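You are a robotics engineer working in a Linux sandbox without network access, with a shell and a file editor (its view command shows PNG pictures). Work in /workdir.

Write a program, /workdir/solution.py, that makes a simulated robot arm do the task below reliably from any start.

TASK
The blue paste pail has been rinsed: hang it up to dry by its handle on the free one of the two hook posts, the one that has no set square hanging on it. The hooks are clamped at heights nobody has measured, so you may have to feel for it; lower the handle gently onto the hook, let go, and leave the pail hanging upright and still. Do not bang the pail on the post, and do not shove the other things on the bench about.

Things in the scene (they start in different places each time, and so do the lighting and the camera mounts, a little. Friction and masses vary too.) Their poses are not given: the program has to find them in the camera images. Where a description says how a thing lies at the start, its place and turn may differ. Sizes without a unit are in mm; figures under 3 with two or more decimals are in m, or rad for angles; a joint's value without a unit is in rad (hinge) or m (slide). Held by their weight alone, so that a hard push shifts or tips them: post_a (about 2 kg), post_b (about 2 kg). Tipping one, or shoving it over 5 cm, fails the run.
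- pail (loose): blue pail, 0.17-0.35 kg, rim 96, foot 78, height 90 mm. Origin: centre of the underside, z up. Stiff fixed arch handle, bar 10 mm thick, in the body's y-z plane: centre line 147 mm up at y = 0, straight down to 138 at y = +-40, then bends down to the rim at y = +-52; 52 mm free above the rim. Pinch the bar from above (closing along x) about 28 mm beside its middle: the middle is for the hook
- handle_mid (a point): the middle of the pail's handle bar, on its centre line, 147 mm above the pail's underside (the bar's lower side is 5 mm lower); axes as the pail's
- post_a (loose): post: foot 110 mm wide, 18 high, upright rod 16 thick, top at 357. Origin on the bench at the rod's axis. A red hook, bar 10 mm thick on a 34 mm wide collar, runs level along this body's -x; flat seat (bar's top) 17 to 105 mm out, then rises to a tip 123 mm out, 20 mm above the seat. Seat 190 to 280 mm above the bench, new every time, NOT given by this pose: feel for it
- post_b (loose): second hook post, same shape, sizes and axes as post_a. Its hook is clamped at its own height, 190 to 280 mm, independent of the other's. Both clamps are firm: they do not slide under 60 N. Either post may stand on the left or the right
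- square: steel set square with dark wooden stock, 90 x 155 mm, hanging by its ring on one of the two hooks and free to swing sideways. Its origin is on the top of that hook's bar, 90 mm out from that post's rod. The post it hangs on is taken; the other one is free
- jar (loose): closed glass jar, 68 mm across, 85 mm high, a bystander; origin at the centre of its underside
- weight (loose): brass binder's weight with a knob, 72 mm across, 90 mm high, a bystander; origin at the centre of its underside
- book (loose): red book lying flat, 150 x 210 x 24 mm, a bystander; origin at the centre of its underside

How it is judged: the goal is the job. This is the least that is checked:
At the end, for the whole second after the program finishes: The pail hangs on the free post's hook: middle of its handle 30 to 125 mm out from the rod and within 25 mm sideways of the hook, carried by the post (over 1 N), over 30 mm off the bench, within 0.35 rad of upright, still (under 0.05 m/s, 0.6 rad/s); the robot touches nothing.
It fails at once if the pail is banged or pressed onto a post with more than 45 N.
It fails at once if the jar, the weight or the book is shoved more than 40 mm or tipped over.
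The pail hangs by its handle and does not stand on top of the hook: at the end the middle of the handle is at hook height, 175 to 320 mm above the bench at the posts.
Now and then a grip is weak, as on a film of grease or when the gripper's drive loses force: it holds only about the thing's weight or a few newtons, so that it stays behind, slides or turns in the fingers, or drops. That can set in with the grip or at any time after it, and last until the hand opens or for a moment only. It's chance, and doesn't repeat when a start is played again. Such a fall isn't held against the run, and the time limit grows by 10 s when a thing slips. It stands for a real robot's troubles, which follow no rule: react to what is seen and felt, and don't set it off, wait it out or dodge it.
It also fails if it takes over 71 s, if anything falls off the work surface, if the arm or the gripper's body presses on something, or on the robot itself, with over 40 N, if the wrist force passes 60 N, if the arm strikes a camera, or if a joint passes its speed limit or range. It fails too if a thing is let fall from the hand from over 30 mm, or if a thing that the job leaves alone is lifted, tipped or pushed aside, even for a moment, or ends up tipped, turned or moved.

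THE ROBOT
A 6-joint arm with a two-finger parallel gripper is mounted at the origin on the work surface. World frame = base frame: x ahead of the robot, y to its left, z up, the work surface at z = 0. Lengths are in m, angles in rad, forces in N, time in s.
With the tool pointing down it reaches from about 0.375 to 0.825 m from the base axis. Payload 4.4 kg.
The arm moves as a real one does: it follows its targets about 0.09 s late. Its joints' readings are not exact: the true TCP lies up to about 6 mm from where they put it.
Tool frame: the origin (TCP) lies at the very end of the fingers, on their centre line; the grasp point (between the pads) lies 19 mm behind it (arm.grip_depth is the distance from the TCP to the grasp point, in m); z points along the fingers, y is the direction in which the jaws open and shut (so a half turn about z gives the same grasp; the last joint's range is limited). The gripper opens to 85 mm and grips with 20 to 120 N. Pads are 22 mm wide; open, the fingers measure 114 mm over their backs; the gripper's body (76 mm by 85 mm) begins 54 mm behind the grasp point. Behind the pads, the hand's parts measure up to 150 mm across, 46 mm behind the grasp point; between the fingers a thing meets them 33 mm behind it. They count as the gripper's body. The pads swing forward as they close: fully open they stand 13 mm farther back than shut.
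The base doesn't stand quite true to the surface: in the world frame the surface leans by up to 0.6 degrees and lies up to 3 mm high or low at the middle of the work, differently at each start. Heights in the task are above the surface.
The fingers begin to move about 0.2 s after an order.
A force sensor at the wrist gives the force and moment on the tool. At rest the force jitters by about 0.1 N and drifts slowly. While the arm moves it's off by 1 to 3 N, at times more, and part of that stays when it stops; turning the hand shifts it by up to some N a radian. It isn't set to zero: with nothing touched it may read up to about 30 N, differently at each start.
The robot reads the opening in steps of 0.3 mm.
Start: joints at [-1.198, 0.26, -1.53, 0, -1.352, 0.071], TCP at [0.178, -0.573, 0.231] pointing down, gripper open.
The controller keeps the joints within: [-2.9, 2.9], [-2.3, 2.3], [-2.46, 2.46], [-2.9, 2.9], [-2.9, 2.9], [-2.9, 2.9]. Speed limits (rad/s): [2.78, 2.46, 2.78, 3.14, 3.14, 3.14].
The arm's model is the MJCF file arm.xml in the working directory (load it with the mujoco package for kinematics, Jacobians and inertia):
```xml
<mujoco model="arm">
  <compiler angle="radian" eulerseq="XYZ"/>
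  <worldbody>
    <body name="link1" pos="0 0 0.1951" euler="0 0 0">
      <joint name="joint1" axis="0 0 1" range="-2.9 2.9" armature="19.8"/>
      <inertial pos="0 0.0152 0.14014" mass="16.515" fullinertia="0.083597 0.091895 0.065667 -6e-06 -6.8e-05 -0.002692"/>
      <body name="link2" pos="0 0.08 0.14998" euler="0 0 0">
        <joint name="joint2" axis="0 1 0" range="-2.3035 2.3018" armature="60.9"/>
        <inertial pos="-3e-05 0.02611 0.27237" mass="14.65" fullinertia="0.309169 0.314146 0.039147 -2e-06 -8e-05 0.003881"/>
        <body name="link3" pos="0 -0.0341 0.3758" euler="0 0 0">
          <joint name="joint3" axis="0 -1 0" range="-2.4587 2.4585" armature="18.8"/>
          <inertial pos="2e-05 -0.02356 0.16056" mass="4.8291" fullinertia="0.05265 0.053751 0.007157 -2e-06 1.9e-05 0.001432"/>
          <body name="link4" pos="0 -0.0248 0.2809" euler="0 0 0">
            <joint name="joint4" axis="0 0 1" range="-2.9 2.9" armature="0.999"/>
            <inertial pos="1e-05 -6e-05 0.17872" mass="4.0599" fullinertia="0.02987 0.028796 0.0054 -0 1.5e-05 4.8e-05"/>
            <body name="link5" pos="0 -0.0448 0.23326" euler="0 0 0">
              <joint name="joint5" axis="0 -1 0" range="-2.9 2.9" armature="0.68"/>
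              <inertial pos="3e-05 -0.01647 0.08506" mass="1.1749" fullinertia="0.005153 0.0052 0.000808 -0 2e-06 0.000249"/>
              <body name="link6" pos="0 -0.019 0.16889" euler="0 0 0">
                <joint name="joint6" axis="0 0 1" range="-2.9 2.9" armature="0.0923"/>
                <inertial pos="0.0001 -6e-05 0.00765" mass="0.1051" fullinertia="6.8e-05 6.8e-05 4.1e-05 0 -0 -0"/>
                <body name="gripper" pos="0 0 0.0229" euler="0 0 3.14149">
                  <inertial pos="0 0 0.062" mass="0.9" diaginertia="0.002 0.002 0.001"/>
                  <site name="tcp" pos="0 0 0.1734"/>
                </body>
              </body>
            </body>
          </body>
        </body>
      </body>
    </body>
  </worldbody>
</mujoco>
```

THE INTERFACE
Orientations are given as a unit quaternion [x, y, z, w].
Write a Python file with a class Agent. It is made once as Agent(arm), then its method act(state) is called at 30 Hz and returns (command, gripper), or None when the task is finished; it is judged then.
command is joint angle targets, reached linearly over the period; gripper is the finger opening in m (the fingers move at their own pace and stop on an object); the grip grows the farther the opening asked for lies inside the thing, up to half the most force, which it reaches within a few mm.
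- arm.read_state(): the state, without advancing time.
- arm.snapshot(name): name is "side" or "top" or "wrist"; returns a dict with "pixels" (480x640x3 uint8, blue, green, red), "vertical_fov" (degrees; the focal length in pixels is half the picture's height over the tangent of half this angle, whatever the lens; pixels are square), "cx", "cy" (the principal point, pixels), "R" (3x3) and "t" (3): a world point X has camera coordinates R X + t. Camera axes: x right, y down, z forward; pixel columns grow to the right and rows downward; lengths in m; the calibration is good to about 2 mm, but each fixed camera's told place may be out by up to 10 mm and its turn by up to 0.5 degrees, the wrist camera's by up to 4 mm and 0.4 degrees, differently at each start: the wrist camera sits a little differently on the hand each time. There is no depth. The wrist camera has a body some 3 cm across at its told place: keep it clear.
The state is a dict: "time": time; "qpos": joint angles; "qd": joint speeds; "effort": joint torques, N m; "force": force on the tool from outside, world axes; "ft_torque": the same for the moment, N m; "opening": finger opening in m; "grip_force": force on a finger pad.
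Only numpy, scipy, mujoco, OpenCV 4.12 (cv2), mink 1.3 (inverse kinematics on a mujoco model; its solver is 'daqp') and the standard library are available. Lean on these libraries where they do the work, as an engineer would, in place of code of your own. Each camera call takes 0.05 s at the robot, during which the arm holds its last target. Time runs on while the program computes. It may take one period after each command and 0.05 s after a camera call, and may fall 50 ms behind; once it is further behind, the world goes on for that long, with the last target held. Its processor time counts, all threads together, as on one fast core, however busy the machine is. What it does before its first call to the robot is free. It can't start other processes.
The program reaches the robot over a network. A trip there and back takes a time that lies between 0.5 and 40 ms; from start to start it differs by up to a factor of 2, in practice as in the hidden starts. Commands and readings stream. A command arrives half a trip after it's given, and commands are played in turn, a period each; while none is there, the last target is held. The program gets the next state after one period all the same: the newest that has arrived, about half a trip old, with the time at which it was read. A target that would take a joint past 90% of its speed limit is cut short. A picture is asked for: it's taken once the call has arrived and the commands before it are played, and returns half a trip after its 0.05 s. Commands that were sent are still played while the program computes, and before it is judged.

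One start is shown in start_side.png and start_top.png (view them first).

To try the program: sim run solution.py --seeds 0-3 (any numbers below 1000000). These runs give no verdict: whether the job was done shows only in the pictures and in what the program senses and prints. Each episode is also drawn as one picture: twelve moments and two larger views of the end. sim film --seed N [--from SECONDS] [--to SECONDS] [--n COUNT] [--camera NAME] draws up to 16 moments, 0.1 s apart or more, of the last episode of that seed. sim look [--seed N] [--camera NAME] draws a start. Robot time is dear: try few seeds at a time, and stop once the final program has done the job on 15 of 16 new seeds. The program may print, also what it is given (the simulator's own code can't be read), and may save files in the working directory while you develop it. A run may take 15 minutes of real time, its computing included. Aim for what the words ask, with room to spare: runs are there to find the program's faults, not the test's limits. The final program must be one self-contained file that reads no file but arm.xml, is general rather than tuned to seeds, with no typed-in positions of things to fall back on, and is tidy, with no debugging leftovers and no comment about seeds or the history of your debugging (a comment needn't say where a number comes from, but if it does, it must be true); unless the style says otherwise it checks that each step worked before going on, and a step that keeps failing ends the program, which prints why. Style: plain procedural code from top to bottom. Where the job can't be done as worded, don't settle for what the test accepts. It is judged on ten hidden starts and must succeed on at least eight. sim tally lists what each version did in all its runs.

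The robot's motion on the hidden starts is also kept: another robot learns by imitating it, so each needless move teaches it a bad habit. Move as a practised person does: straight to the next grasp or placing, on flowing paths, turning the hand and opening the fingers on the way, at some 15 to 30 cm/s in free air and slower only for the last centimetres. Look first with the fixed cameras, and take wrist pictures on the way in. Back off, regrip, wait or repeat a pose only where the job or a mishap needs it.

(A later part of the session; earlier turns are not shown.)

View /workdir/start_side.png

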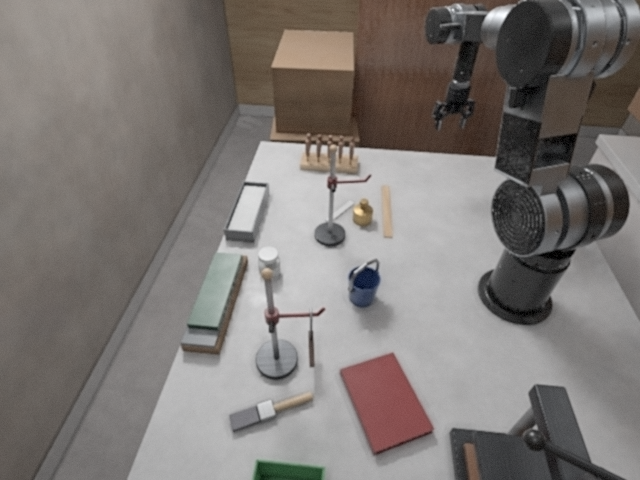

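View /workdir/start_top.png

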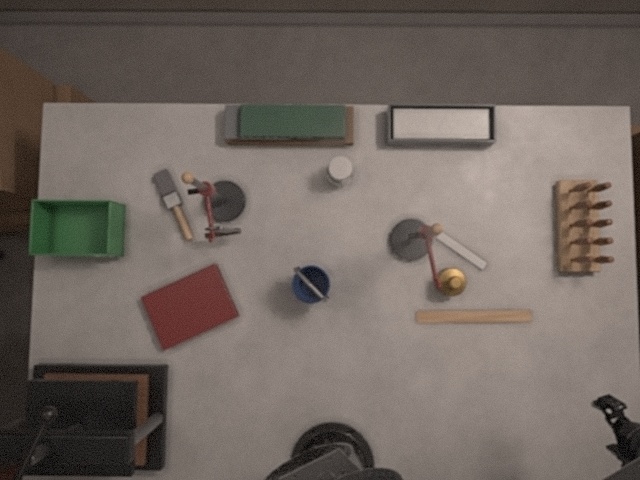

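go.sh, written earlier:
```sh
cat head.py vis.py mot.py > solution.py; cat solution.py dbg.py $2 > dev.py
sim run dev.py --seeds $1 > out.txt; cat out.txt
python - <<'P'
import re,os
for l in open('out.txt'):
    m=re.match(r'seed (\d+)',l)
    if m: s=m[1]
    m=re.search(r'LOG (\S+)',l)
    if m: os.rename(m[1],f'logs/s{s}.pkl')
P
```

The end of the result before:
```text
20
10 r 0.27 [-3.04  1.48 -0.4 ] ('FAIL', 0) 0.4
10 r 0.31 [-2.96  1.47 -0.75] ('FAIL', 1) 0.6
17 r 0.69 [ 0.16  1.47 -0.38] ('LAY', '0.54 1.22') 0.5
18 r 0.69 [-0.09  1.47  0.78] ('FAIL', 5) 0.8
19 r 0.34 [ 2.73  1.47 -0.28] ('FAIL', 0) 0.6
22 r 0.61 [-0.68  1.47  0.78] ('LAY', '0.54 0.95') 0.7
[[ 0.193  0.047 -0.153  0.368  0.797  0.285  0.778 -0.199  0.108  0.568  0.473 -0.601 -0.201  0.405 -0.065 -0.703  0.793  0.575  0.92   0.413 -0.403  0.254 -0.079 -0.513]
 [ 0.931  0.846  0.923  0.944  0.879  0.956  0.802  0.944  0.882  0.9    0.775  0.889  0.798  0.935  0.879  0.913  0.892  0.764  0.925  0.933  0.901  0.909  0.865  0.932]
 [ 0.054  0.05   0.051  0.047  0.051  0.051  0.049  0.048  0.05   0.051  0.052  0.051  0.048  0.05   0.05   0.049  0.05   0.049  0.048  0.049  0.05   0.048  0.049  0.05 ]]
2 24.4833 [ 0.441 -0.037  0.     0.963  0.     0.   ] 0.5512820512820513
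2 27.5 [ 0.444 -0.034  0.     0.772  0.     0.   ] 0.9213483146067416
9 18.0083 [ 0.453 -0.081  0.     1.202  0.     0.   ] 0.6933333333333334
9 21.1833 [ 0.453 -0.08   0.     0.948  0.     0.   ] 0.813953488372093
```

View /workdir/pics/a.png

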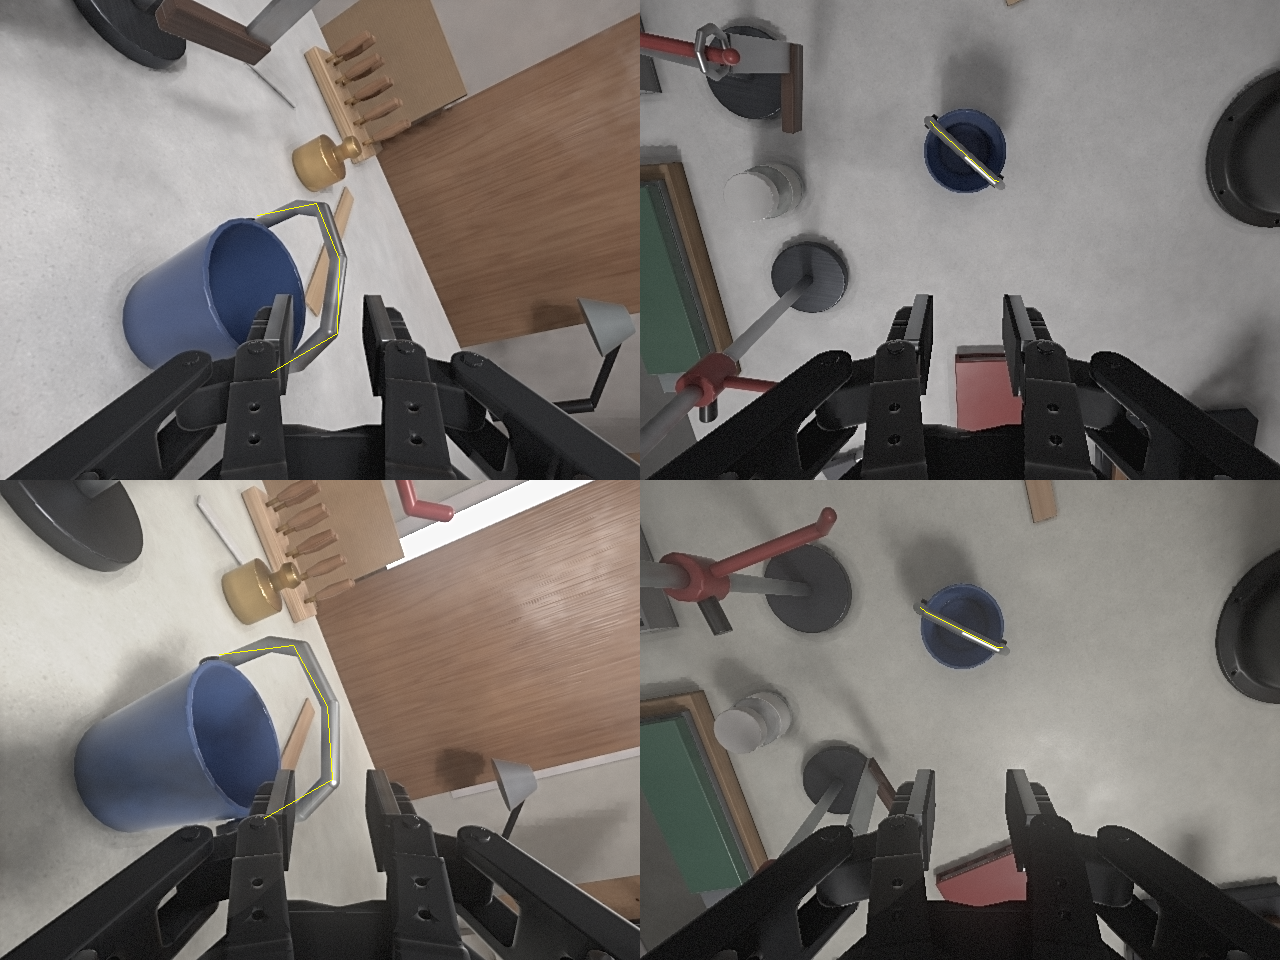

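```bash
cd /workdir; python - <<'E'
s=open('mot.py').read()
s=s.replace('''        if blob is not None:
            scene.pail, match = locate_pail''','''        if blob is not None and lean_of(robot.hand) < 0.5:
            scene.pail, match = locate_pail''').replace('"""Find the pail after a mishap, from higher up if it is not in plain view."""','"""Find the pail after a mishap, from straight above if it is not in plain view."""')
open('mot.py','w').write(s)
E
bash go.sh 4,11 inj1.py | grep -v fit_about
cat > inj2.py <<'E'
_tick=tick
_S={'n':None}
_adv=advance
def advance(robot,course,pace=1.0):
    if robot.fingers==SHUT and holding(robot) and course.left<(0.075 if course.hands[-1][1]>0 else 0.2) and _S['n'] is None:
        _S['n']=0; print('INJECT weak',robot.state['time'])
    yield from _adv(robot,course,pace)
_act=Agent.act
def act(s,st):
    r=_act(s,st)
    if r is not None and _S['n'] is not None and _S['n']<4 and r[1]==SHUT:
        _S['n']+=1; return r[0],0.0096
    return r
Agent.act=act
E
bash go.sh 3,6 inj2.py
```

```text
seed 4: ran (32.92 s, 2.61 s of it while the program computed)
  peaks (forces smoothed over 0.04 s; joint_speed as a share of its limit): {'wrist_N': 10.45, 'joint_speed': 0.66}
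  printed:
      0.00 choose_grip [ 0.5392 -0.019   0.      3.9386] [0. 0.] hook [ 0.7041  0.1837  0.2346 -0.2761]
      2.78 fit_outline [ 0.5522 -0.0232  0.0004  3.931   0.      0.    ] 0.74
      3.27 fit_outline [ 0.5518 -0.0237  0.0015  3.9235  0.      0.    ] 0.86
    INJECT drop 4.9667 [ 0.5036  0.0095  0.215  -0.9147  0.      0.    ]
      5.40 carry the pail slid out of the fingers left 0.322 dz 19.7 [-1.4  1.9  3.4]
    Trouble: the pail slid out of the fingers
      6.57 locate_pail [ 0.5461  0.1142  0.0366  0.469  -0.4419  1.4284] 0.62
      9.13 locate_pail [ 0.5457  0.1112  0.035   0.5126 -0.4339  1.4027] 0.43
      10.25 locate_pail [ 0.5453  0.1103  0.0373  0.5141 -0.4367  1.4117] 0.47
    Trouble: the pail lies on its side
      10.25 choose_righting [-0.0135 -0.0257  0.1324  1.6766  0.9839 -0.2811] [ 0.6221  0.2216  0.0293 -0.6337 -0.5266 -0.354 ] put [ 0.5433  0.004   0.1339 -0.6831  0.9839 -0.2811]
      12.73 fit_lying [ 0.5426  0.1086  0.0367 -2.3091 -0.0881 -1.4663] 0.93
      13.23 fit_lying [ 0.5425  0.1091  0.0387 -2.6734  0.4411 -1.4261] 0.92
      23.29 locate_pail [ 0.5494 -0.0284  0.      0.5782  0.      0.    ] 0.85
      23.29 choose_grip [ 0.5494 -0.0284  0.      3.7198] [0. 0.] hook [ 0.7167  0.179   0.2361 -0.2761]
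      24.16 fit_outline [ 0.5489 -0.029  -0.0009  3.7253  0.      0.    ] 0.86
      24.65 fit_outline [ 0.5489 -0.0293 -0.0005  3.7211  0.      0.    ] 0.91
      27.61 fit_outline [ 0.7171  0.1847  0.2361 -0.2516] 0.82
      28.07 fit_outline [ 0.7148  0.1843  0.2396 -0.2464] 0.84
      28.80 fit_outline [ 0.7137  0.1845  0.2392 -0.2455] 0.81
      30.17 carry None left 0.004 dz -0.2 [-0.2  0.6  4.9]
    The pail hangs on the free hook.
    LOG logs/12072503729.pkl end 31.5583
seed 11: ran (29.02 s, 1.36 s of it while the program computed)
  peaks (forces smoothed over 0.04 s; joint_speed as a share of its limit): {'wrist_N': 7.67, 'joint_speed': 0.66}
  printed:
      0.00 choose_grip [ 0.4178 -0.0349  0.      2.541 ] [0. 0.] hook [ 0.5862  0.3162  0.2442 -0.284 ]
      2.59 fit_outline [ 0.434  -0.0285 -0.0042  2.5484  0.      0.    ] 0.72
      3.09 fit_outline [ 0.4327 -0.031  -0.0059  2.5417  0.      0.    ] 0.77
    INJECT drop 4.7917 [ 0.4235  0.0089  0.2053 -2.1491  0.      0.    ]
      5.22 carry the pail slid out of the fingers left 0.446 dz 10.3 [0.4 3.  2.8]
    Trouble: the pail slid out of the fingers
      6.39 locate_pail [0.4973 0.0403 0.0307 1.2129 1.0724 1.0415] 0.82
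    Trouble: the pail lies on its side
      6.39 choose_righting [-0.0078 -0.0176  0.1313  1.4691  0.6426 -0.6949] [ 0.6096  0.109   0.0478 -0.3784 -0.467   0.3102] put [ 0.4139 -0.0265  0.1254  0.0838  0.6426 -0.6949]
      9.15 fit_lying [ 0.491   0.0293  0.033  -1.966  -1.0131 -1.1096] 0.69
      9.65 fit_lying [ 0.4901  0.0289  0.0338 -1.9591 -0.9853 -1.079 ] 0.60
      18.85 locate_pail [ 0.4315 -0.0287  0.     -1.3474  0.      0.    ] 0.83
      18.85 choose_grip [ 0.4315 -0.0287  0.     -1.3474] [0. 0.] hook [ 0.601   0.3201  0.2382 -0.284 ]
      20.07 fit_outline [ 0.425  -0.0294 -0.0062 -1.3558  0.      0.    ] 0.94
      20.57 fit_outline [ 0.424  -0.0292 -0.0064 -1.3493  0.      0.    ] 0.90
      23.88 fit_outline [ 0.6106  0.3098  0.2385 -0.2919] 0.76
      24.31 fit_outline [ 0.6077  0.3104  0.2402 -0.2977] 0.82
      25.03 fit_outline [ 0.6054  0.3116  0.2411 -0.2928] 0.80
      26.29 carry None left 0.006 dz 0.4 [-0.1 -0.   5.9]
    The pail hangs on the free hook.
    LOG logs/11398046429.pkl end 27.6667
seed 4 drawn, picture: /workdir/pics/film_58_4.png
seed 11 drawn, picture: /workdir/pics/film_58_11.png
2 run
seed 3: ran (11.22 s, 0.05 s of it while the program computed)
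  peaks (forces smoothed over 0.04 s; joint_speed as a share of its limit): {'wrist_N': 6.34, 'joint_speed': 0.25}
  printed:
      0.00 choose_grip [ 0.4783 -0.0781  0.      3.5097] [0. 0.] hook [ 0.6552 -0.1742  0.2017  0.0208]
      2.49 fit_outline [ 0.4803 -0.0704 -0.0028  3.5244  0.      0.    ] 0.85
      2.99 fit_outline [ 0.4798 -0.0703 -0.0018  3.5033  0.      0.    ] 0.75
      4.39 fit_about [-0.1 -0.8  1.2] [0.4 1.2 0.1] 0.86
    INJECT weak 5.0917
      5.53 fit_about [-0.1 -0.7  1.1] [0.4 1.8 0.8] 0.83
      5.53 fit_outline [ 0.6568 -0.1667  0.1999  0.0466] 0.81
      5.96 fit_about [ 0.  -0.6  1.2] [0.3 1.7 1.2] 0.81
      5.96 fit_outline [ 0.6549 -0.1667  0.2028  0.0541] 0.83
      6.69 fit_about [-0.1 -0.7  1.1] [0.4 1.7 1.1] 0.74
      6.69 fit_outline [ 0.6549 -0.1661  0.2016  0.057 ] 0.87
      8.16 carry None left 0.003 dz -2.0 [0.4 0.3 4.8]
      9.26 fit_about [-0.3  0.2 -2.9] [-0.3 -2.1  1.5] 0.82
      9.36 fit_about [-0.2  0.7 -2.5] [-0.1 -3.1  2.3] 0.80
      9.46 fit_about [-0.2  0.2 -2.7] [-0.2 -2.1  2.1] 0.81
      9.56 fit_about [-0.3 -0.1 -2.5] [-0.1 -0.1  1.4] 0.82
      9.66 fit_about [-0.5 -0.7 -2.6] [0.2 1.5 0.5] 0.81
      9.76 fit_about [-0.4 -0.6 -2.5] [0.2 1.2 0.4] 0.80
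      9.86 fit_about [-0.4 -0.3 -2.6] [-0.1 -0.5  0.8] 0.85
    The pail hangs on the free hook.
    LOG logs/29834487761.pkl end 9.8583
seed 6: stopped at 18.10 s: the program stopped with an error, or used up its computing time (18.1 s, 0.11 s of it while the program computed)
  peaks (forces smoothed over 0.04 s; joint_speed as a share of its limit): {'wrist_N': 4.66, 'joint_speed': 0.44}
  printed:
    Traceback (most recent call last):
      File "/workdir/dev.py", line 1156, in act
        r=_act(s,st)
      File "/workdir/dev.py", line 1122, in act
        pickle.dump(s.log, open(name, 'wb')); print('LOG', name, 'end', st['time'])
        ~~~~~~~~~~~^^^^^^^^^^^^^^^^^^^^^^^^^
    OSError: [Errno 27] File too large
      0.00 choose_grip [ 0.4501 -0.1434  0.      3.9161] [0. 0.] hook [ 0.6504  0.2966  0.201  -0.0675]
      2.25 fit_outline [ 0.455  -0.1397  0.0056  3.8959  0.      0.    ] 0.86
      2.77 fit_outline [ 0.4546 -0.1401  0.0068  3.887   0.      0.    ] 0.87
      4.13 fit_about [ 0.2 -1.9  1.3] [0.5 0.6 0.1] 0.84
      6.39 fit_about [ 0.  -2.1  0.9] [ 0.5  1.1 -0.1] 0.89
      6.39 fit_outline [ 0.6579  0.3001  0.208  -0.0759] 0.85
      6.85 fit_about [ 0.  -2.1  1. ] [ 0.6  1.  -0.2] 0.82
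      6.85 fit_outline [ 0.6565  0.2996  0.2102 -0.0705] 0.88
    INJECT weak 7.075
      7.51 fit_about [-0.1 -2.1  0.9] [0.4 0.9 0.7] 0.78
      7.64 fit_about [-0.2 -1.9  0.6] [0.3 0.9 2.2] 0.75
      7.64 fit_outline [ 0.6562  0.3001  0.2078 -0.0706] 0.87
      8.38 carry None left 0.012 dz 7.4 [-0.6  0.2  1.6]
      9.47 fit_about [-0.5 -0.6 -1.5] [-0.3  0.4  0.5] 0.79
      9.57 fit_about [-0.5 -0.6 -1.6] [-0.6  3.5  0.8] 0.83
      9.68 fit_about [-0.6 -0.3 -1.6] [-0.5  2.6  0.3] 0.81
      9.78 fit_about [-0.6 -0.6 -1.6] [-0.5 -0.8 -0.2] 0.82
      9.88 fit_about [-0.7 -1.4 -1. ] [-0.4 -3.6 -0.8] 0.80
      9.97 fit_about [-0.7 -1.5 -1.1] [-0.2 -4.2 -0.6] 0.81
      10.07 fit_about [-0.7 -0.6 -1.4] [-0.3 -2.1 -0.1] 0.82
      10.17 fit_about [-0.6 -1.1 -0.8] [-0.3  2.1  0.5] 0.81
      10.26 fit_about [-0.6 -0.4 -1.6] [-0.5  3.3  0.5] 0.81
      10.35 fit_about [-0.6 -0.5 -1.3] [-0.6  2.4  0.5] 0.80
      10.44 fit_about [-0.7 -0.8 -1.2] [-0.6 -0.7 -0.1] 0.80
      10.53 fit_about [-0.8 -1.3 -0.9] [-0.5 -3.4 -0.6] 0.82
      10.62 fit_about [-0.7 -1.7 -1. ] [-0.4 -4.  -0.6] 0.85
      10.72 fit_about [-0.7 -1.2 -1.2] [-0.3 -2.3 -0.3] 0.80
      10.81 fit_about [-0.6 -0.4 -1.3] [-0.3  0.5  0.2] 0.82
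      10.91 fit_about [-0.6 -0.7 -1.3] [-0.7  3.4  0.6] 0.81
      11.01 fit_about [-0.6 -1.1 -1. ] [-0.8  2.9  0.4] 0.81
      11.11 fit_about [-0.6 -1.  -1.1] [-0.5 -0.6 -0. ] 0.84
      11.21 fit_about [-0.7 -2.2 -0.5] [-0.5 -2.8 -0.5] 0.85
      11.31 fit_about [-0.7 -1.8 -0.8] [-0.5 -3.4 -0.5] 0.84
      11.41 fit_about [-0.7 -1.4 -0.9] [-0.5 -1.  -0.2] 0.84
      11.51 fit_about [-0.6 -1.  -1. ] [-0.6  2.3  0.3] 0.81
      11.61 fit_about [-0.6 -0.7 -1.4] [-0.8  3.3  0.4] 0.81
      11.71 fit_about [-0.6 -1.1 -0.9] [-0.8  1.7  0.3] 0.81
      11.80 fit_about [-0.6 -1.  -1.1] [-0.6 -1.7 -0.1] 0.82
      11.89 fit_about [-0.7 -1.6 -1.1] [-0.5 -3.6 -0.4] 0.85
      11.98 fit_about [-0.7 -1.7 -0.5] [-0.5 -3.  -0.4] 0.85
      12.07 fit_about [-0.7 -1.1 -1.2] [-0.4 -1.1 -0.3] 0.82
      12.17 fit_about [-0.6 -0.9 -1.1] [-0.7  1.9  0.2] 0.81
      12.26 fit_about [-0.6 -0.6 -1.4] [-0.8  3.   0.3] 0.80
      12.35 fit_about [-0.6 -0.9 -1.2] [-0.8  2.   0.3] 0.82
      12.44 fit_about [-0.6 -1.3 -0.9] [-0.7 -0.6  0. ] 0.82
      12.54 fit_about [-0.7 -1.3 -1. ] [-0.6 -3.4 -0.4] 0.82
      12.64 fit_about [-0.7 -1.3 -1. ] [-0.6 -3.4 -0.3] 0.80
      12.74 fit_about [-0.7 -0.8 -1.1] [-0.5 -1.1 -0.2] 0.82
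      12.84 fit_about [-0.6 -0.8 -1.3] [-0.7  1.9  0.1] 0.83
      12.94 fit_about [-0.6 -0.8 -1. ] [-0.8  3.   0.4] 0.81
      13.04 fit_about [-0.6 -0.9 -1.2] [-0.7  1.1  0.2] 0.80
      13.14 fit_about [-0.6 -1.1 -1.1] [-0.5 -2.  -0. ] 0.82
      13.24 fit_about [-0.7 -1.5 -1. ] [-0.5 -3.4 -0.3] 0.82
      13.33 fit_about [-0.7 -1.2 -1. ] [-0.4 -2.7 -0.2] 0.77
      13.43 fit_about [-0.7 -1.  -1. ] [-0.4 -0.2 -0.1] 0.82
      13.52 fit_about [-0.6 -0.8 -1.3] [-0.6  2.1  0.1] 0.81
      13.61 fit_about [-0.6 -1.  -1.1] [-0.7  2.9  0.3] 0.81
      13.70 fit_about [-0.6 -0.9 -1.2] [-0.7  1.1  0.1] 0.82
      13.79 fit_about [-0.7 -0.8 -1.2] [-0.5 -1.7 -0.1] 0.82
      13.88 fit_about [-0.7 -1.3 -1. ] [-0.5 -3.2 -0.1] 0.80
      13.97 fit_about [-0.7 -1.3 -1.1] [-0.4 -3.  -0.3] 0.78
      14.07 fit_about [-0.7 -0.8 -1.1] [-0.4 -0.8 -0.1] 0.81
      14.18 fit_about [-0.6 -0.8 -1.2] [-0.6  1.9  0.1] 0.82
      14.28 fit_about [-0.6 -0.7 -1.3] [-0.7  2.4  0.1] 0.81
      14.38 fit_about [-0.6 -1.1 -1. ] [-0.7  0.9  0.1] 0.81
      14.47 fit_about [-0.7 -1.  -1.2] [-0.5 -2.1 -0.1] 0.80
      14.57 fit_about [-0.7 -1.3 -1.1] [-0.4 -3.3 -0.1] 0.76
      14.68 fit_about [-0.6 -0.8 -1.2] [-0.4 -2.5 -0.1] 0.81
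      14.78 fit_about [-0.6 -0.7 -1.3] [-0.4  0.1 -0. ] 0.84
      14.88 fit_about [-0.6 -0.4 -1.5] [-0.5  1.8  0. ] 0.81
      14.97 fit_about [-0.6 -0.8 -1.3] [-0.6  2.   0.1] 0.81
      15.06 fit_about [-0.6 -0.8 -1.2] [-0.6 -0.   0. ] 0.82
      15.15 fit_about [-0.7 -1.  -1.1] [-0.5 -2.2 -0.1] 0.82
      15.24 fit_about [-0.7 -1.5 -0.9] [-0.4 -2.8 -0.1] 0.76
      15.33 fit_about [-0.6 -0.8 -1.1] [-0.4 -2.5 -0.1] 0.81
      15.43 fit_about [-0.7 -0.4 -1.6] [-0.4 -0.6 -0.1] 0.84
      15.52 fit_about [-0.6 -0.7 -1.2] [-0.5  1.8  0.1] 0.81
      15.62 fit_about [-0.6 -0.5 -1.6] [-0.5  1.7  0. ] 0.82
      15.72 fit_about [-0.6 -0.7 -1.1] [-0.6  0.   0.1] 0.82
      15.82 fit_about [-0.7 -0.9 -1.2] [-0.5 -2.3 -0.1] 0.82
      15.92 fit_about [-0.7 -1.6 -1. ] [-0.4 -2.6 -0.1] 0.78
      16.02 fit_about [-0.7 -0.9 -1.3] [-0.4 -1.9 -0.1] 0.81
      16.12 fit_about [-0.6 -0.6 -1.3] [-0.4  0.3  0. ] 0.84
      16.22 fit_about [-0.6 -0.5 -1.5] [-0.5  1.6  0. ] 0.82
      16.32 fit_about [-0.6 -0.5 -1.5] [-0.6  1.  -0. ] 0.82
      16.42 fit_about [-0.6 -0.8 -1.1] [-0.5 -0.9 -0. ] 0.84
      16.51 fit_about [-0.7 -1.1 -1. ] [-0.5 -2.4 -0.1] 0.80
      16.60 fit_about [-0.7 -1.  -1.2] [-0.4 -2.8 -0.1] 0.80
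      16.69 fit_about [-0.6 -0.9 -1.2] [-0.4 -1.4 -0.1] 0.84
      16.78 fit_about [-0.6 -0.7 -1.2] [-0.4  0.5  0. ] 0.82
      16.88 fit_about [-0.6 -0.6 -1.4] [-0.5  1.6  0. ] 0.82
      16.97 fit_about [-0.6 -0.6 -1.5] [-0.5  1.1 -0. ] 0.82
      17.06 fit_about [-0.6 -0.7 -1.3] [-0.5 -0.6 -0. ] 0.84
      17.15 fit_about [-0.7 -1.  -1.1] [-0.5 -2.1 -0.1] 0.82
      17.25 fit_about [-0.7 -1.1 -1.2] [-0.5 -2.6 -0.1] 0.80
      17.35 fit_about [-0.7 -1.  -1.2] [-0.5 -1.4 -0.1] 0.80
      17.45 fit_about [-0.6 -0.6 -1.3] [-0.4  0.3  0. ] 0.82
      17.55 fit_about [-0.6 -0.4 -1.4] [-0.5  1.3 -0. ] 0.82
      17.65 fit_about [-0.6 -0.9 -1.1] [-0.5  1.   0. ] 0.82
      17.75 fit_about [-0.7 -0.8 -1. ] [-0.5 -1.   0. ] 0.84
      17.85 fit_about [-0.7 -1.1 -1.1] [-0.5 -2.3 -0.1] 0.78
      17.95 fit_about [-0.7 -0.8 -1.2] [-0.6 -2.3 -0.1] 0.81
      18.04 fit_about [-0.6 -1.  -1.1] [-0.5 -0.7  0. ] 0.84
    The pail hangs on the free hook.
seed 3 drawn, picture: /workdir/pics/film_60_3.png
seed 6 drawn, picture: /workdir/pics/film_60_6.png
2 run
```

```bash
cd /workdir; python - <<'E'
s=open('mot.py').read()
s=s.replace('''def hangs_still''','''def swing_is_small(track):
    """From the rim's places about 0.1 s apart: over half a swing, or else over a whole one."""
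    return any(len(track) >= count and np.ptp(track[-count:], axis=0).max() < travel
               for count, travel in ((4, 0.0013), (7, 0.0028)))


def hangs_still''')
s=s.replace("if misses == 0 and len(track) >= 4 and np.ptp(track[-4:], axis=0).max() < 0.0018:","if misses == 0 and swing_is_small(track):").replace("len(track) > 200","len(track) > 400")
open('mot.py','w').write(s)
s=open('dbg.py').read()
s=s.replace("r = s.a.snapshot(n); s.log['shots'].append((n, len(s.log['st']), r)); return r","r = s.a.snapshot(n)\n        if len(s.log['shots']) < 30: s.log['shots'].append((n, len(s.log['st']), r))\n        return r")
open('dbg.py','w').write(s)
E
cat > inj3.py <<'E'
def swing_is_small(track):
    if len(track)>=8: print('SWING ptp mm',np.ptp(track,axis=0)*1000); return True
E
bash go.sh 20-25 inj3.py | grep -vE "fit_outline|drawn|LOG|printed|choose"
```

```text
seed 20: ran (11.92 s, 0.08 s of it while the program computed)
  peaks (forces smoothed over 0.04 s; joint_speed as a share of its limit): {'wrist_N': 11.59, 'joint_speed': 0.36}
      4.60 fit_about [ 0.  -0.8  1.2] [0.3 1.1 0.5] 0.84
      6.19 fit_about [-0.2 -1.1  1.1] [0.6 1.5 0.2] 0.84
      6.62 fit_about [-0.2 -1.1  1.1] [0.6 1.6 0.2] 0.82
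      7.35 fit_about [-0.1 -1.   1.1] [0.5 1.6 0.4] 0.78
      8.78 carry None left 0.003 dz -0.6 [ 0.4 -0.2  6.3]
      9.88 fit_about [-0.5  0.1 -1. ] [-0.1 -1.   1.5] 0.81
      9.97 fit_about [-0.3  0.2 -1.2] [ 0.4 -2.   3.3] 0.75
      10.07 fit_about [-0.3  0.2 -1.1] [ 0.7 -1.7  3.5] 0.76
      10.17 fit_about [-0.6  0.5 -1.1] [ 0.5 -0.7  1.9] 0.80
      10.27 fit_about [-0.7 -0.2 -1. ] [ 0.7  1.2 -0.2] 0.78
      10.37 fit_about [-0.8  0.2 -1.1] [ 0.4  1.1 -1.4] 0.77
      10.46 fit_about [-0.7 -0.1 -1. ] [-0.2  0.5 -0.7] 0.80
      10.55 fit_about [-0.6  0.2 -1. ] [-0.6 -1.1  1.1] 0.80
    SWING ptp mm [4.2756 3.1788 1.1626]
    The pail hangs on the free hook.
seed 21: ran (12.0 s, 0.07 s of it while the program computed)
  peaks (forces smoothed over 0.04 s; joint_speed as a share of its limit): {'wrist_N': 7.97, 'joint_speed': 0.38}
      5.03 fit_about [-0.1 -0.8  0.8] [ 0.4 -0.6  0.7] 0.84
      6.28 fit_about [-0.2 -0.7  0.7] [ 0.3 -0.3  0.6] 0.87
      6.74 fit_about [-0.1 -0.7  0.7] [ 0.4 -0.1  0.8] 0.83
      7.47 fit_about [ 0.  -1.1  0.8] [0.7 0.2 0.7] 0.74
      8.88 carry None left 0.004 dz -0.7 [-0.1  0.3  5.7]
      9.97 fit_about [-0.2 -1.2 -0.7] [-0.4  0.4 -0.5] 0.85
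      10.07 fit_about [-0.1 -1.3 -0.7] [-0.4  0.2 -0.4] 0.85
      10.17 fit_about [-0.1 -0.8 -0.9] [-0.5  0.2 -0.5] 0.82
      10.26 fit_about [-0.2 -0.4 -1.1] [-0.2  0.8 -0.5] 0.81
      10.35 fit_about [-0.1 -0.7 -1. ] [-0.1  1.8 -0.4] 0.80
      10.44 fit_about [-0.1 -0.9 -0.9] [-0.2  1.9 -0.4] 0.83
      10.53 fit_about [-0.1 -0.9 -0.9] [-0.1  1.2 -0.4] 0.86
      10.63 fit_about [-0.1 -1.  -1. ] [-0.2  0.4 -0.4] 0.86
    SWING ptp mm [0.4319 2.1176 0.3357]
    The pail hangs on the free hook.
seed 22: ran (11.75 s)
  peaks (forces smoothed over 0.04 s; joint_speed as a share of its limit): {'wrist_N': 6.4, 'joint_speed': 0.34}
      4.81 fit_about [ 0.1 -1.3  1.5] [0.4 0.3 1.1] 0.82
      6.08 fit_about [ 0.2 -1.3  1.5] [0.4 0.3 1.1] 0.82
      6.53 fit_about [ 0.1 -1.3  1.5] [0.4 0.3 0.9] 0.84
      7.26 fit_about [-0.1 -1.4  1.6] [0.5 0.4 0.8] 0.70
      8.62 carry None left 0.004 dz -1.1 [-0.6 -0.1  5.7]
      9.72 fit_about [-0.5  0.2 -1.4] [ 0.1 -0.6 -0.2] 0.77
      9.81 fit_about [-0.5  0.3 -1.6] [-0.2 -0.9 -0.1] 0.75
      9.90 fit_about [-0.6  0.4 -1.6] [ 0.1 -0.4  0. ] 0.80
      9.99 fit_about [-0.5  0.9 -1.8] [ 0.  -0.1  0.2] 0.79
      10.08 fit_about [-0.5  0.6 -1.6] [0.1 0.6 0.1] 0.76
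      10.18 fit_about [-0.5  0.6 -1.7] [ 0.   0.5 -0. ] 0.78
      10.28 fit_about [-0.5  0.7 -1.7] [ 0.2 -0.3 -0.1] 0.78
      10.38 fit_about [-0.5  0.2 -1.5] [-0.1 -0.6 -0.1] 0.77
    SWING ptp mm [0.4926 1.7923 0.2644]
    The pail hangs on the free hook.
seed 23: ran (11.85 s, 0.12 s of it while the program computed)
  peaks (forces smoothed over 0.04 s; joint_speed as a share of its limit): {'wrist_N': 3.28, 'joint_speed': 0.44}
      3.89 fit_about [ 0.2 -0.9  2.1] [0.4 1.1 0.5] 0.87
      5.49 fit_about [-0.4 -1.   0.3] [0.2 1.1 6.6] 0.85
      5.96 fit_about [-0.4 -1.   0.3] [0.2 1.1 6.8] 0.84
      6.42 fit_about [-0.4 -1.1  0.3] [0.3 1.2 6.7] 0.83
      7.15 fit_about [-0.4 -1.2  0.1] [0.4 1.1 6.8] 0.77
      8.71 carry None left 0.002 dz -0.9 [0.1 0.2 3.1]
      9.81 fit_about [-0.  -1.5 -1.4] [-0.7 -0.1  0.5] 0.84
      9.90 fit_about [-0.1 -1.  -1.6] [-0.6 -0.3  0.4] 0.83
      10.00 fit_about [-0.1 -1.  -1.6] [-0.7  0.2  0.4] 0.82
      10.10 fit_about [-0.1 -0.9 -1.5] [-0.7  0.6  0.4] 0.81
      10.20 fit_about [-0.1 -1.  -1.6] [-0.7  0.7  0.4] 0.81
      10.30 fit_about [-0.1 -0.9 -1.4] [-0.6  0.3  0.4] 0.79
      10.40 fit_about [-0.1 -0.9 -1.6] [-0.6 -0.3  0.4] 0.82
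      10.49 fit_about [-0.1 -0.6 -1.6] [-0.7 -0.7  0.4] 0.79
    SWING ptp mm [0.3554 1.2617 0.0852]
    The pail hangs on the free hook.
seed 24: ran (12.31 s, 0.07 s of it while the program computed)
  peaks (forces smoothed over 0.04 s; joint_speed as a share of its limit): {'wrist_N': 5.03, 'joint_speed': 0.27}
      4.88 fit_about [-0.1  2.3  0.2] [0.5 2.5 3.7] 0.82
      6.54 fit_about [-0.1  2.3  0. ] [0.7 2.4 3.7] 0.82
      7.01 fit_about [ 0.   2.5 -0. ] [0.2 2.4 3.9] 0.81
      7.74 fit_about [-0.2  2.2  0. ] [0.8 2.6 3.6] 0.68
      9.17 carry None left 0.003 dz -0.6 [-0.4  0.6  4.8]
      10.27 fit_about [-0.8  0.2 -1.3] [-0.7 -1.6  1.3] 0.77
      10.37 fit_about [-0.7  0.4 -1.5] [-0.7 -1.9  1.7] 0.76
      10.47 fit_about [-0.8  0.1 -1.3] [-0.4 -0.8  1.5] 0.77
      10.56 fit_about [-0.8 -0.1 -1.1] [-0.1  0.5  1. ] 0.81
      10.66 fit_about [-0.8 -0.2 -1.2] [0.1 1.2 0.5] 0.81
      10.75 fit_about [-0.9 -0.4 -1.1] [0.  0.9 0.5] 0.81
      10.85 fit_about [-0.8 -0.2 -1.2] [-0.4 -0.4  0.8] 0.78
      10.95 fit_about [-0.8 -0.1 -1.4] [-0.6 -1.4  1.3] 0.80
    SWING ptp mm [1.131  2.4664 0.7121]
    The pail hangs on the free hook.
seed 25: ran (11.56 s, 0.06 s of it while the program computed)
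  peaks (forces smoothed over 0.04 s; joint_speed as a share of its limit): {'wrist_N': 6.27, 'joint_speed': 0.48}
      4.27 fit_about [-0.1  1.7  2. ] [ 0.  -0.   0.6] 0.89
      5.83 fit_about [-0.3  2.2  1.9] [-0.5 -0.4  0.6] 0.88
      6.26 fit_about [-0.2  2.1  1.9] [-0.4 -0.5  0.6] 0.83
      6.99 fit_about [-0.3  2.   2. ] [-0.1 -0.3  0.5] 0.79
      8.42 carry None left 0.004 dz -1.9 [-0.6  0.4  5.3]
      9.52 fit_about [-0.3 -1.1 -1.8] [0.3 0.3 0. ] 0.86
      9.62 fit_about [-0.4 -1.3 -1.6] [-0.1  0.1 -0.4] 0.85
      9.72 fit_about [-0.3 -1.5 -1.6] [ 0.1  0.8 -0.3] 0.81
      9.81 fit_about [-0.3 -1.1 -1.6] [-0.   1.3 -0. ] 0.84
      9.91 fit_about [-0.2 -1.3 -1.5] [0.4 2.  0.5] 0.81
      10.00 fit_about [-0.5 -1.1 -1.7] [-0.   1.8  0.5] 0.84
      10.10 fit_about [-0.4 -1.1 -1.8] [-0.1  0.9  0.4] 0.85
      10.20 fit_about [-0.3 -1.1 -1.7] [0.1 0.1 0.1] 0.84
    SWING ptp mm [0.764  1.9869 0.4244]
    The pail hangs on the free hook.
6 run
```

```bash
cd /workdir; python - <<'E'
s=open('vis.py').read()
a=s.index('def fit_about');b=s.index('def lying_pose')
s=s[:a]+'''def fit_about(view, pail, pivot, spread):
    """Fit the pail as shifted and turned about a pivot pose. Returns that change, the pail's
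    pose after it, and the match."""
    offset = compose(invert(pivot), pail)

    def changed(change):
        return compose(compose(pivot, change), offset)

    change, match = fit_outline([view], "blue", lambda change, eye: pail_outline(changed(change), eye),
                                np.zeros(6), spread, (28, 14, 6, 3))
    return change, changed(change), match


'''+s[b:]
s=s.replace('''    profile = np.clip(profile''','''    # Capped, so that the fall found is the outermost one and not one between two shades.
    profile = np.clip(profile''')
open('vis.py','w').write(s)
s=open('mot.py').read()
s=s.replace("move, seen, match = fit_about(wrist_view(robot), pail, pivot, [0.01, 0.006, 0.005, 0.2, 0.2, 0.2])","change, seen, match = fit_about(wrist_view(robot), pail, pivot,\n                                        [0.01, 0.006, 0.005, 0.2, 0.2, 0.2])").replace("np.abs(move[:3])","np.abs(change[:3])").replace("RIM_R * move[3]","RIM_R * change[3]")
s=s.replace("sound = abs(slip[5]) < 0.1 and squeeze > FIRM if gone","sound = (abs(slip[5]) < 0.1 and squeeze > FIRM) if gone")
s=s.replace('''        if gone > 0.005 and abs(robot.state["grip_force"]''','''        # A jump in the pad force betrays a slip: look once it has run its course.
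        if gone > 0.005 and abs(robot.state["grip_force"]''')
s=s.replace('''def move(robot, goal, speed, corners=()):''','''def move(robot, goal, speed, corners=()):''')
a=s.index("    return SimpleNamespace(hands=hands");b=s.index("def advance")
s=s[:a]+'''    return SimpleNamespace(hands=hands, lefts=lefts, length=lefts[0], left=lefts[0], index=0.0,
                           throttle=1.0, done=False, aim=path[-1], easing=np.zeros(6),
                           fix=np.zeros(6), trail=[path[0]])


'''+s[b:]
open('mot.py','w').write(s)
E
cat head.py vis.py mot.py > solution.py; awk 'length>108{print FILENAME": "FNR": "length}' solution.py; wc -l solution.py; python -m pyflakes solution.py 2>&1 | head -3
sim run cap.py --seeds 24-53 | grep -E "seed|saved" | paste - - > map.txt
python - <<'E'
import re,os
for l in open('map.txt'):
    m=re.match(r'seed (\d+).*saved (\d+)',l); os.rename(f'data/c{m[2]}.pkl',f'data/s{m[1]}.pkl')
E
sed -i 's/pail,m=find_pail(top)/pail,m=fit_standing(top,blue_spot(in_reach(top,top["blue"],RIM_Z),.025,9))/' t1.py; python t1.py 24 54 | cut -c1-200; sed -i 's/for i in range(24)/for i in range(24,54)/' t2.py; python t2.py | cut -c24-150
```

```text
solution.py: 370: 110
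solution.py: 714: 112
1111 solution.py
24 0.02 0.12 [0.487 0.068 0.073] 0.94 [-0.01   0.018] [ 0.591  0.297  0.255 -0.235] [ 0.645 -0.275  0.263 -0.008] [0.724 0.056] L pail/free [0.161 0.341] /occ [ 0.049 -0.247] w/free [ 0.047 -0.313]
25 0.02 0.13 [ 0.523 -0.162 -0.942] 0.91 [-0.002 -0.006] [ 0.593  0.116  0.21  -0.061] [ 0.64  -0.288  0.261  0.166] [0.024 0.992] R pail/free [ 0.052 -0.282] /occ [0.095 0.143] w/free [ 0.163 -0.018]
26 0.01 0.12 [ 0.47   0.231 -0.156] 0.86 [-0.012 -0.004] [0.644 0.104 0.205 0.13 ] [ 0.646 -0.183  0.233 -0.207] [0.031 0.97 ] R pail/free [0.156 0.149] /occ [0.258 0.37 ] w/free [ 0.077 -0.154]
27 0.01 0.12 [ 0.45  -0.017 -0.25 ] 0.88 [ 0.015 -0.009] [ 0.619  0.229  0.228 -0.19 ] [ 0.722 -0.162  0.275 -0.119] [0.979 0.11 ] L pail/free [0.287 0.111] /occ [ 0.12  -0.274] w/free [ 0.24  -0.224]
28 0.01 0.12 [0.417 0.019 0.457] 0.97 [-0.002  0.005] [ 0.621  0.314  0.26  -0.268] [ 0.64  -0.275  0.217  0.291] [0.085 0.999] R pail/free [ 0.119 -0.338] /occ [0.13  0.346] w/free [ 0.16  -0.038]
29 0.01 0.12 [0.465 0.252 0.204] 0.75 [ 0.003 -0.014] [ 0.648  0.111  0.211 -0.138] [ 0.594 -0.228  0.257 -0.066] [0.036 1.061] R pail/free [0.2   0.114] /occ [0.16  0.471] w/free [ 0.144 -0.178]
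30 0.01 0.13 [0.365 0.195 0.447] 0.86 [-0.014 -0.003] [0.646 0.192 0.243 0.094] [ 0.638 -0.078  0.216 -0.244] [0.069 0.913] R pail/free [0.28  0.029] /occ [0.332 0.199] w/free [ 0.059 -0.313]
31 0.01 0.12 [0.51  0.121 0.088] 0.97 [0.018 0.012] [ 0.72   0.158  0.242 -0.197] [ 0.668 -0.238  0.217 -0.036] [ 0.998 -0.001] L pail/free [0.171 0.353] /occ [ 0.199 -0.077] w/free [ 0.148 -0.133]
32 0.01 0.12 [0.484 0.055 0.168] 0.89 [-0.003  0.012] [0.656 0.194 0.22  0.103] [ 0.621 -0.056  0.23  -0.112] [0.871 0.002] L pail/free [0.148 0.094] /occ [ 0.185 -0.121] w/free [ 0.074 -0.293]
33 0.01 0.12 [ 0.472 -0.065 -0.342] 0.93 [ 0.003 -0.005] [0.651 0.141 0.21  0.028] [ 0.722 -0.205  0.228 -0.172] [0.988 0.071] L pail/free [0.27  0.095] /occ [ 0.184 -0.201] w/free [ 0.218 -0.183]
34 0.01 0.12 [0.426 0.03  0.469] 0.53 [ 0.006 -0.01 ] [0.583 0.139 0.276 0.089] [ 0.709 -0.094  0.274  0.238] [-0.007  0.849] R pail/free [ 0.166 -0.095] /occ [0.246 0.188] w/free [ 0.246 -0.255]
35 0.01 0.12 [ 0.488  0.107 -1.054] 0.47 [ 0.003 -0.006] [0.708 0.126 0.26  0.255] [ 0.677 -0.189  0.264  0.29 ] [1.023 0.02 ] L pail/free [0.096 0.338] /occ [0.217 0.037] w/free [ 0.21  -0.121]
36 0.01 0.12 [ 0.542  0.004 -0.546] 0.86 [0.    0.002] [ 0.6    0.192  0.204 -0.066] [ 0.646 -0.302  0.225  0.221] [0.02  1.021] R pail/free [ 0.046 -0.192] /occ [0.035 0.321] w/free [0.15  0.006]
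37 0.01 0.12 [ 0.478 -0.015  0.456] 0.91 [0.003 0.002] [ 0.611  0.321  0.26  -0.256] [ 0.66  -0.149  0.202  0.132] [0.963 0.06 ] L pail/free [0.163 0.157] /occ [ 0.044 -0.358] w/free [ 0.139 -0.177]
38 0.01 0.13 [0.506 0.072 0.095] 0.90 [0.01  0.002] [0.7   0.09  0.234 0.075] [ 0.673 -0.204  0.201 -0.022] [0.016 1.018] R pail/free [ 0.194 -0.004] /occ [0.173 0.272] w/free [ 0.145 -0.174]
39 0.01 0.16 [ 0.446 -0.027 -0.41 ] 0.88 [-0.001  0.003] [ 0.603  0.278  0.259 -0.155] [ 0.616 -0.282  0.251 -0.109] [0.991 0.188] L pail/free [0.196 0.235] /occ [ 0.108 -0.325] w/free [ 0.071 -0.108]
40 0.01 0.12 [ 0.44  -0.045 -1.08 ] 0.84 [-0.011 -0.002] [ 0.599  0.166  0.195 -0.113] [ 0.649 -0.198  0.26  -0.256] [0.842 0.057] L pail/free [0.241 0.094] /occ [ 0.134 -0.228] w/free [ 0.117 -0.189]
41 0.01 0.13 [0.503 0.05  0.174] 0.47 [-0.007  0.024] [0.691 0.198 0.244 0.21 ] [ 0.687 -0.245  0.268  0.072] [0.041 0.924] R pail/free [ 0.214 -0.106] /occ [0.162 0.307] w/free [ 0.208 -0.109]
42 0.01 0.12 [ 0.437  0.032 -0.301] 0.52 [-0.003 -0.002] [0.64  0.204 0.232 0.107] [ 0.555 -0.108  0.224  0.17 ] [0.023 1.011] R pail/free [ 0.22  -0.149] /occ [0.092 0.158] w/free [ 0.037 -0.218]
43 0.01 0.12 [ 0.448 -0.052 -0.298] 0.93 [-0.002  0.006] [0.693 0.16  0.232 0.209] [ 0.665 -0.241  0.279 -0.11 ] [0.054 0.947] R pail/free [ 0.284 -0.156] /occ [0.237 0.164] w/free [ 0.128 -0.1  ]
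44 0.01 0.12 [0.378 0.248 0.694] 0.81 [0.004 0.004] [0.685 0.107 0.244 0.296] [ 0.636 -0.113  0.278 -0.099] [0.056 0.862] R pail/free [0.252 0.225] /occ [0.292 0.334] w/free [ 0.117 -0.301]
45 0.01 0.13 [0.521 0.064 0.919] 0.92 [ 0.009 -0.012] [0.684 0.264 0.25  0.193] [ 0.599 -0.086  0.244  0.046] [0.086 0.96 ] R pail/free [ 0.198 -0.165] /occ [0.071 0.154] w/free [ 0.028 -0.52 ]
46 0.01 0.12 [0.447 0.135 0.189] 0.79 [-0.003 -0.012] [0.683 0.097 0.259 0.072] [ 0.647 -0.271  0.277  0.172] [0.013 1.208] R pail/free [0.233 0.054] /occ [0.127 0.434] w/free [ 0.165 -0.042]
47 0.01 0.13 [0.588 0.111 0.392] 0.88 [0.017 0.   ] [ 0.626  0.335  0.206 -0.238] [ 0.654 -0.121  0.25   0.213] [0.031 0.944] R pail/free [-0.016 -0.226] /occ [0.015 0.241] w/free [ 0.2   -0.172]
48 0.01 0.13 [ 0.521 -0.034 -0.721] 0.89 [ 0.001 -0.008] [0.609 0.184 0.204 0.107] [ 0.635 -0.244  0.2    0.006] [0.03  0.927] R pail/free [ 0.111 -0.207] /occ [0.113 0.211] w/free [ 0.147 -0.131]
49 0.01 0.12 [ 0.544 -0.029  0.701] 0.87 [ 0.001 -0.005] [0.677 0.27  0.203 0.07 ] [ 0.711 -0.273  0.262  0.32 ] [0.044 0.967] R pail/free [ 0.153 -0.289] /occ [0.081 0.283] w/free [0.191 0.023]
50 0.01 0.12 [ 0.484 -0.016 -0.718] 0.88 [-0.003 -0.011] [0.642 0.273 0.211 0.308] [ 0.668 -0.122  0.273  0.013] [0.046 1.281] R pail/free [ 0.238 -0.227] /occ [0.183 0.109] w/free [ 0.255 -0.252]
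51 0.01 0.13 [ 0.396 -0.186 -0.343] 0.87 [0.002 0.01 ] [0.639 0.107 0.269 0.142] [ 0.61  -0.284  0.233 -0.179] [1.011 0.176] L pail/free [0.228 0.058] /occ [ 0.282 -0.256] w/free [ 0.095 -0.097]
52 0.01 0.13 [ 0.439 -0.154  0.7  ] 0.96 [ 0.001 -0.004] [ 0.713  0.207  0.268 -0.293] [ 0.626 -0.238  0.276 -0.303] [0.928 0.149] L pail/free [0.204 0.025] /occ [ 0.159 -0.425] w/free [ 0.054 -0.163]
53 0.01 0.13 [ 0.551  0.079 -0.619] 0.90 [0.    0.003] [0.613 0.215 0.214 0.115] [ 0.595 -0.181  0.264  0.269] [0.986 0.16 ] L pail/free [-0.027  0.263] /occ [ 0.077 -0.128] w/free [ 0.135 -0.155]
[1.571 0.    0.   ] yaw -1.50 -1.58 clear 0.117 0.019 0.005 T 3.9 3.8 err 0.0000 [2.118 1.784] 0.8582491348845078
[1.571 0.    0.   ] yaw -2.51 -1.63 clear 0.030 0.015 0.005 T 3.3 3.7 err 0.0000 [2.017 2.329] 1.5263918365214146
[1.571 0.    0.   ] yaw -1.73 -1.44 clear 0.065 0.021 0.005 T 4.4 3.2 err 0.0000 [2.155 2.31 ] 0.9832752779049359
[1.571 0.    0.   ] yaw -1.82 -1.69 clear 0.139 0.020 0.005 T 3.6 3.4 err 0.0000 [2.111 1.939] 1.0613098280997257
[1.571 0.    0.   ] yaw -1.11 -1.84 clear 0.152 0.017 0.005 T 3.7 3.9 err 0.0000 [2.179 2.62 ] 1.302867822813647
[1.571 0.    0.   ] yaw -1.37 -1.71 clear 0.053 0.018 0.005 T 4.5 3.2 err 0.0000 [2.149 2.192] 0.8032624189932069
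[1.571 0.    0.   ] yaw -1.12 -1.48 clear 0.101 0.018 0.005 T 4.2 3.3 err 0.0000 [2.253 1.997] 0.8629176993556928
[1.571 0.    0.   ] yaw -1.48 -1.61 clear 0.023 0.020 0.005 T 4.1 3.8 err 0.0000 [2.148 1.854] 0.8686886197068611
[1.571 0.    0.   ] yaw -1.40 -1.68 clear 0.024 0.018 0.005 T 3.9 3.3 err 0.0000 [2.118 1.823] 0.8047098044260703
[1.571 0.    0.   ] yaw -1.91 -1.74 clear 0.111 0.020 0.005 T 3.5 3.3 err 0.0000 [2.04  1.924] 1.0990169966381758
[1.571 0.    0.   ] yaw -1.10 -1.48 clear 0.022 0.020 0.005 T 3.7 3.2 err 0.0000 [2.165 1.945] 0.9461470272412176
[1.571 0.    0.   ] yaw 0.52 1.86 clear 0.038 0.020 0.005 T 3.9 4.1 err 0.0000 [2.146 2.293] 1.8927352143491794
[1.571 0.    0.   ] yaw -2.12 -1.64 clear 0.101 0.020 0.005 T 3.8 3.7 err 0.0000 [2.074 2.26 ] 1.1516974570387362
[1.571 0.    0.   ] yaw -1.12 -1.44 clear 0.095 0.019 0.005 T 3.6 3.2 err 0.0000 [2.098 1.314] 0.7121737560094804
[ 1.571  0.    -0.22 ] yaw -1.48 -1.50 clear 0.024 0.017 0.009 T 4.0 3.4 err 0.0000 [2.192 1.997] 1.0450920580172207
[1.571 0.    0.   ] yaw -1.98 -1.68 clear 0.092 0.020 0.005 T 3.6 3.7 err 0.0000 [2.127 2.075] 1.1645264423805268
[1.571 0.    0.   ] yaw -2.65 -1.83 clear 0.071 0.016 0.005 T 3.5 3.2 err 0.0000 [2.071 2.677] 1.6276792566881437
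[1.571 0.    0.   ] yaw -1.40 -1.36 clear 0.057 0.020 0.005 T 3.9 3.2 err 0.0000 [2.089 1.793] 0.7794904000751923
[1.571 0.    0.   ] yaw -1.87 -1.46 clear 0.023 0.019 0.005 T 3.7 3.2 err 0.0000 [2.156 2.101] 1.111686106700458
[1.571 0.    0.   ] yaw -1.87 -1.36 clear 0.115 0.018 0.005 T 3.5 3.4 err 0.0000 [2.091 1.91 ] 1.0914467803393846
[1.571 0.    0.   ] yaw -0.88 -1.27 clear 0.122 0.020 0.005 T 4.4 3.7 err 0.0000 [2.25  1.652] 0.8611987876347811
[1.571 0.    0.   ] yaw -0.65 -1.38 clear 0.029 0.019 0.005 T 3.9 3.4 err 0.0000 [2.09 1.94] 1.6699088355303293
[1.571 0.    0.   ] yaw -1.38 -1.50 clear 0.069 0.020 0.005 T 4.1 3.3 err 0.0000 [2.142 1.869] 0.8050403415938234
[1.571 0.    0.   ] yaw -1.18 -1.81 clear 0.066 0.018 0.005 T 4.2 3.7 err 0.0000 [2.052 2.605] 1.2818504582387447
[1.571 0.    0.   ] yaw -2.29 -1.46 clear 0.068 0.017 0.005 T 3.7 3.4 err 0.0000 [1.973 2.35 ] 1.290472619634786
[1.571 0.    0.   ] yaw -0.87 -1.50 clear 0.149 0.020 0.005 T 3.7 3.7 err 0.0000 [1.995 2.115] 1.2895672963003335
[1.571 0.    0.   ] yaw -2.29 -1.26 clear 0.022 0.018 0.005 T 3.7 3.7 err 0.0000 [2.076 2.388] 1.320889462707362
[1.571 0.    0.   ] yaw -1.91 -1.75 clear 0.048 0.019 0.005 T 3.0 3.4 err 0.0000 [2.104 1.636] 1.1764012599369444
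[ 1.615  0.195 -0.004] yaw -0.83 -1.83 clear 0.026 0.020 0.002 T 3.1 3.3 err 0.0000 [2.179 1.601] 1.8706227569328626
[1.571 0.    0.   ] yaw 0.95 1.84 clear 0.027 0.009 0.005 T 3.9 3.8 err 0.0000 [2.027 2.291] 1.5073642949255994
```

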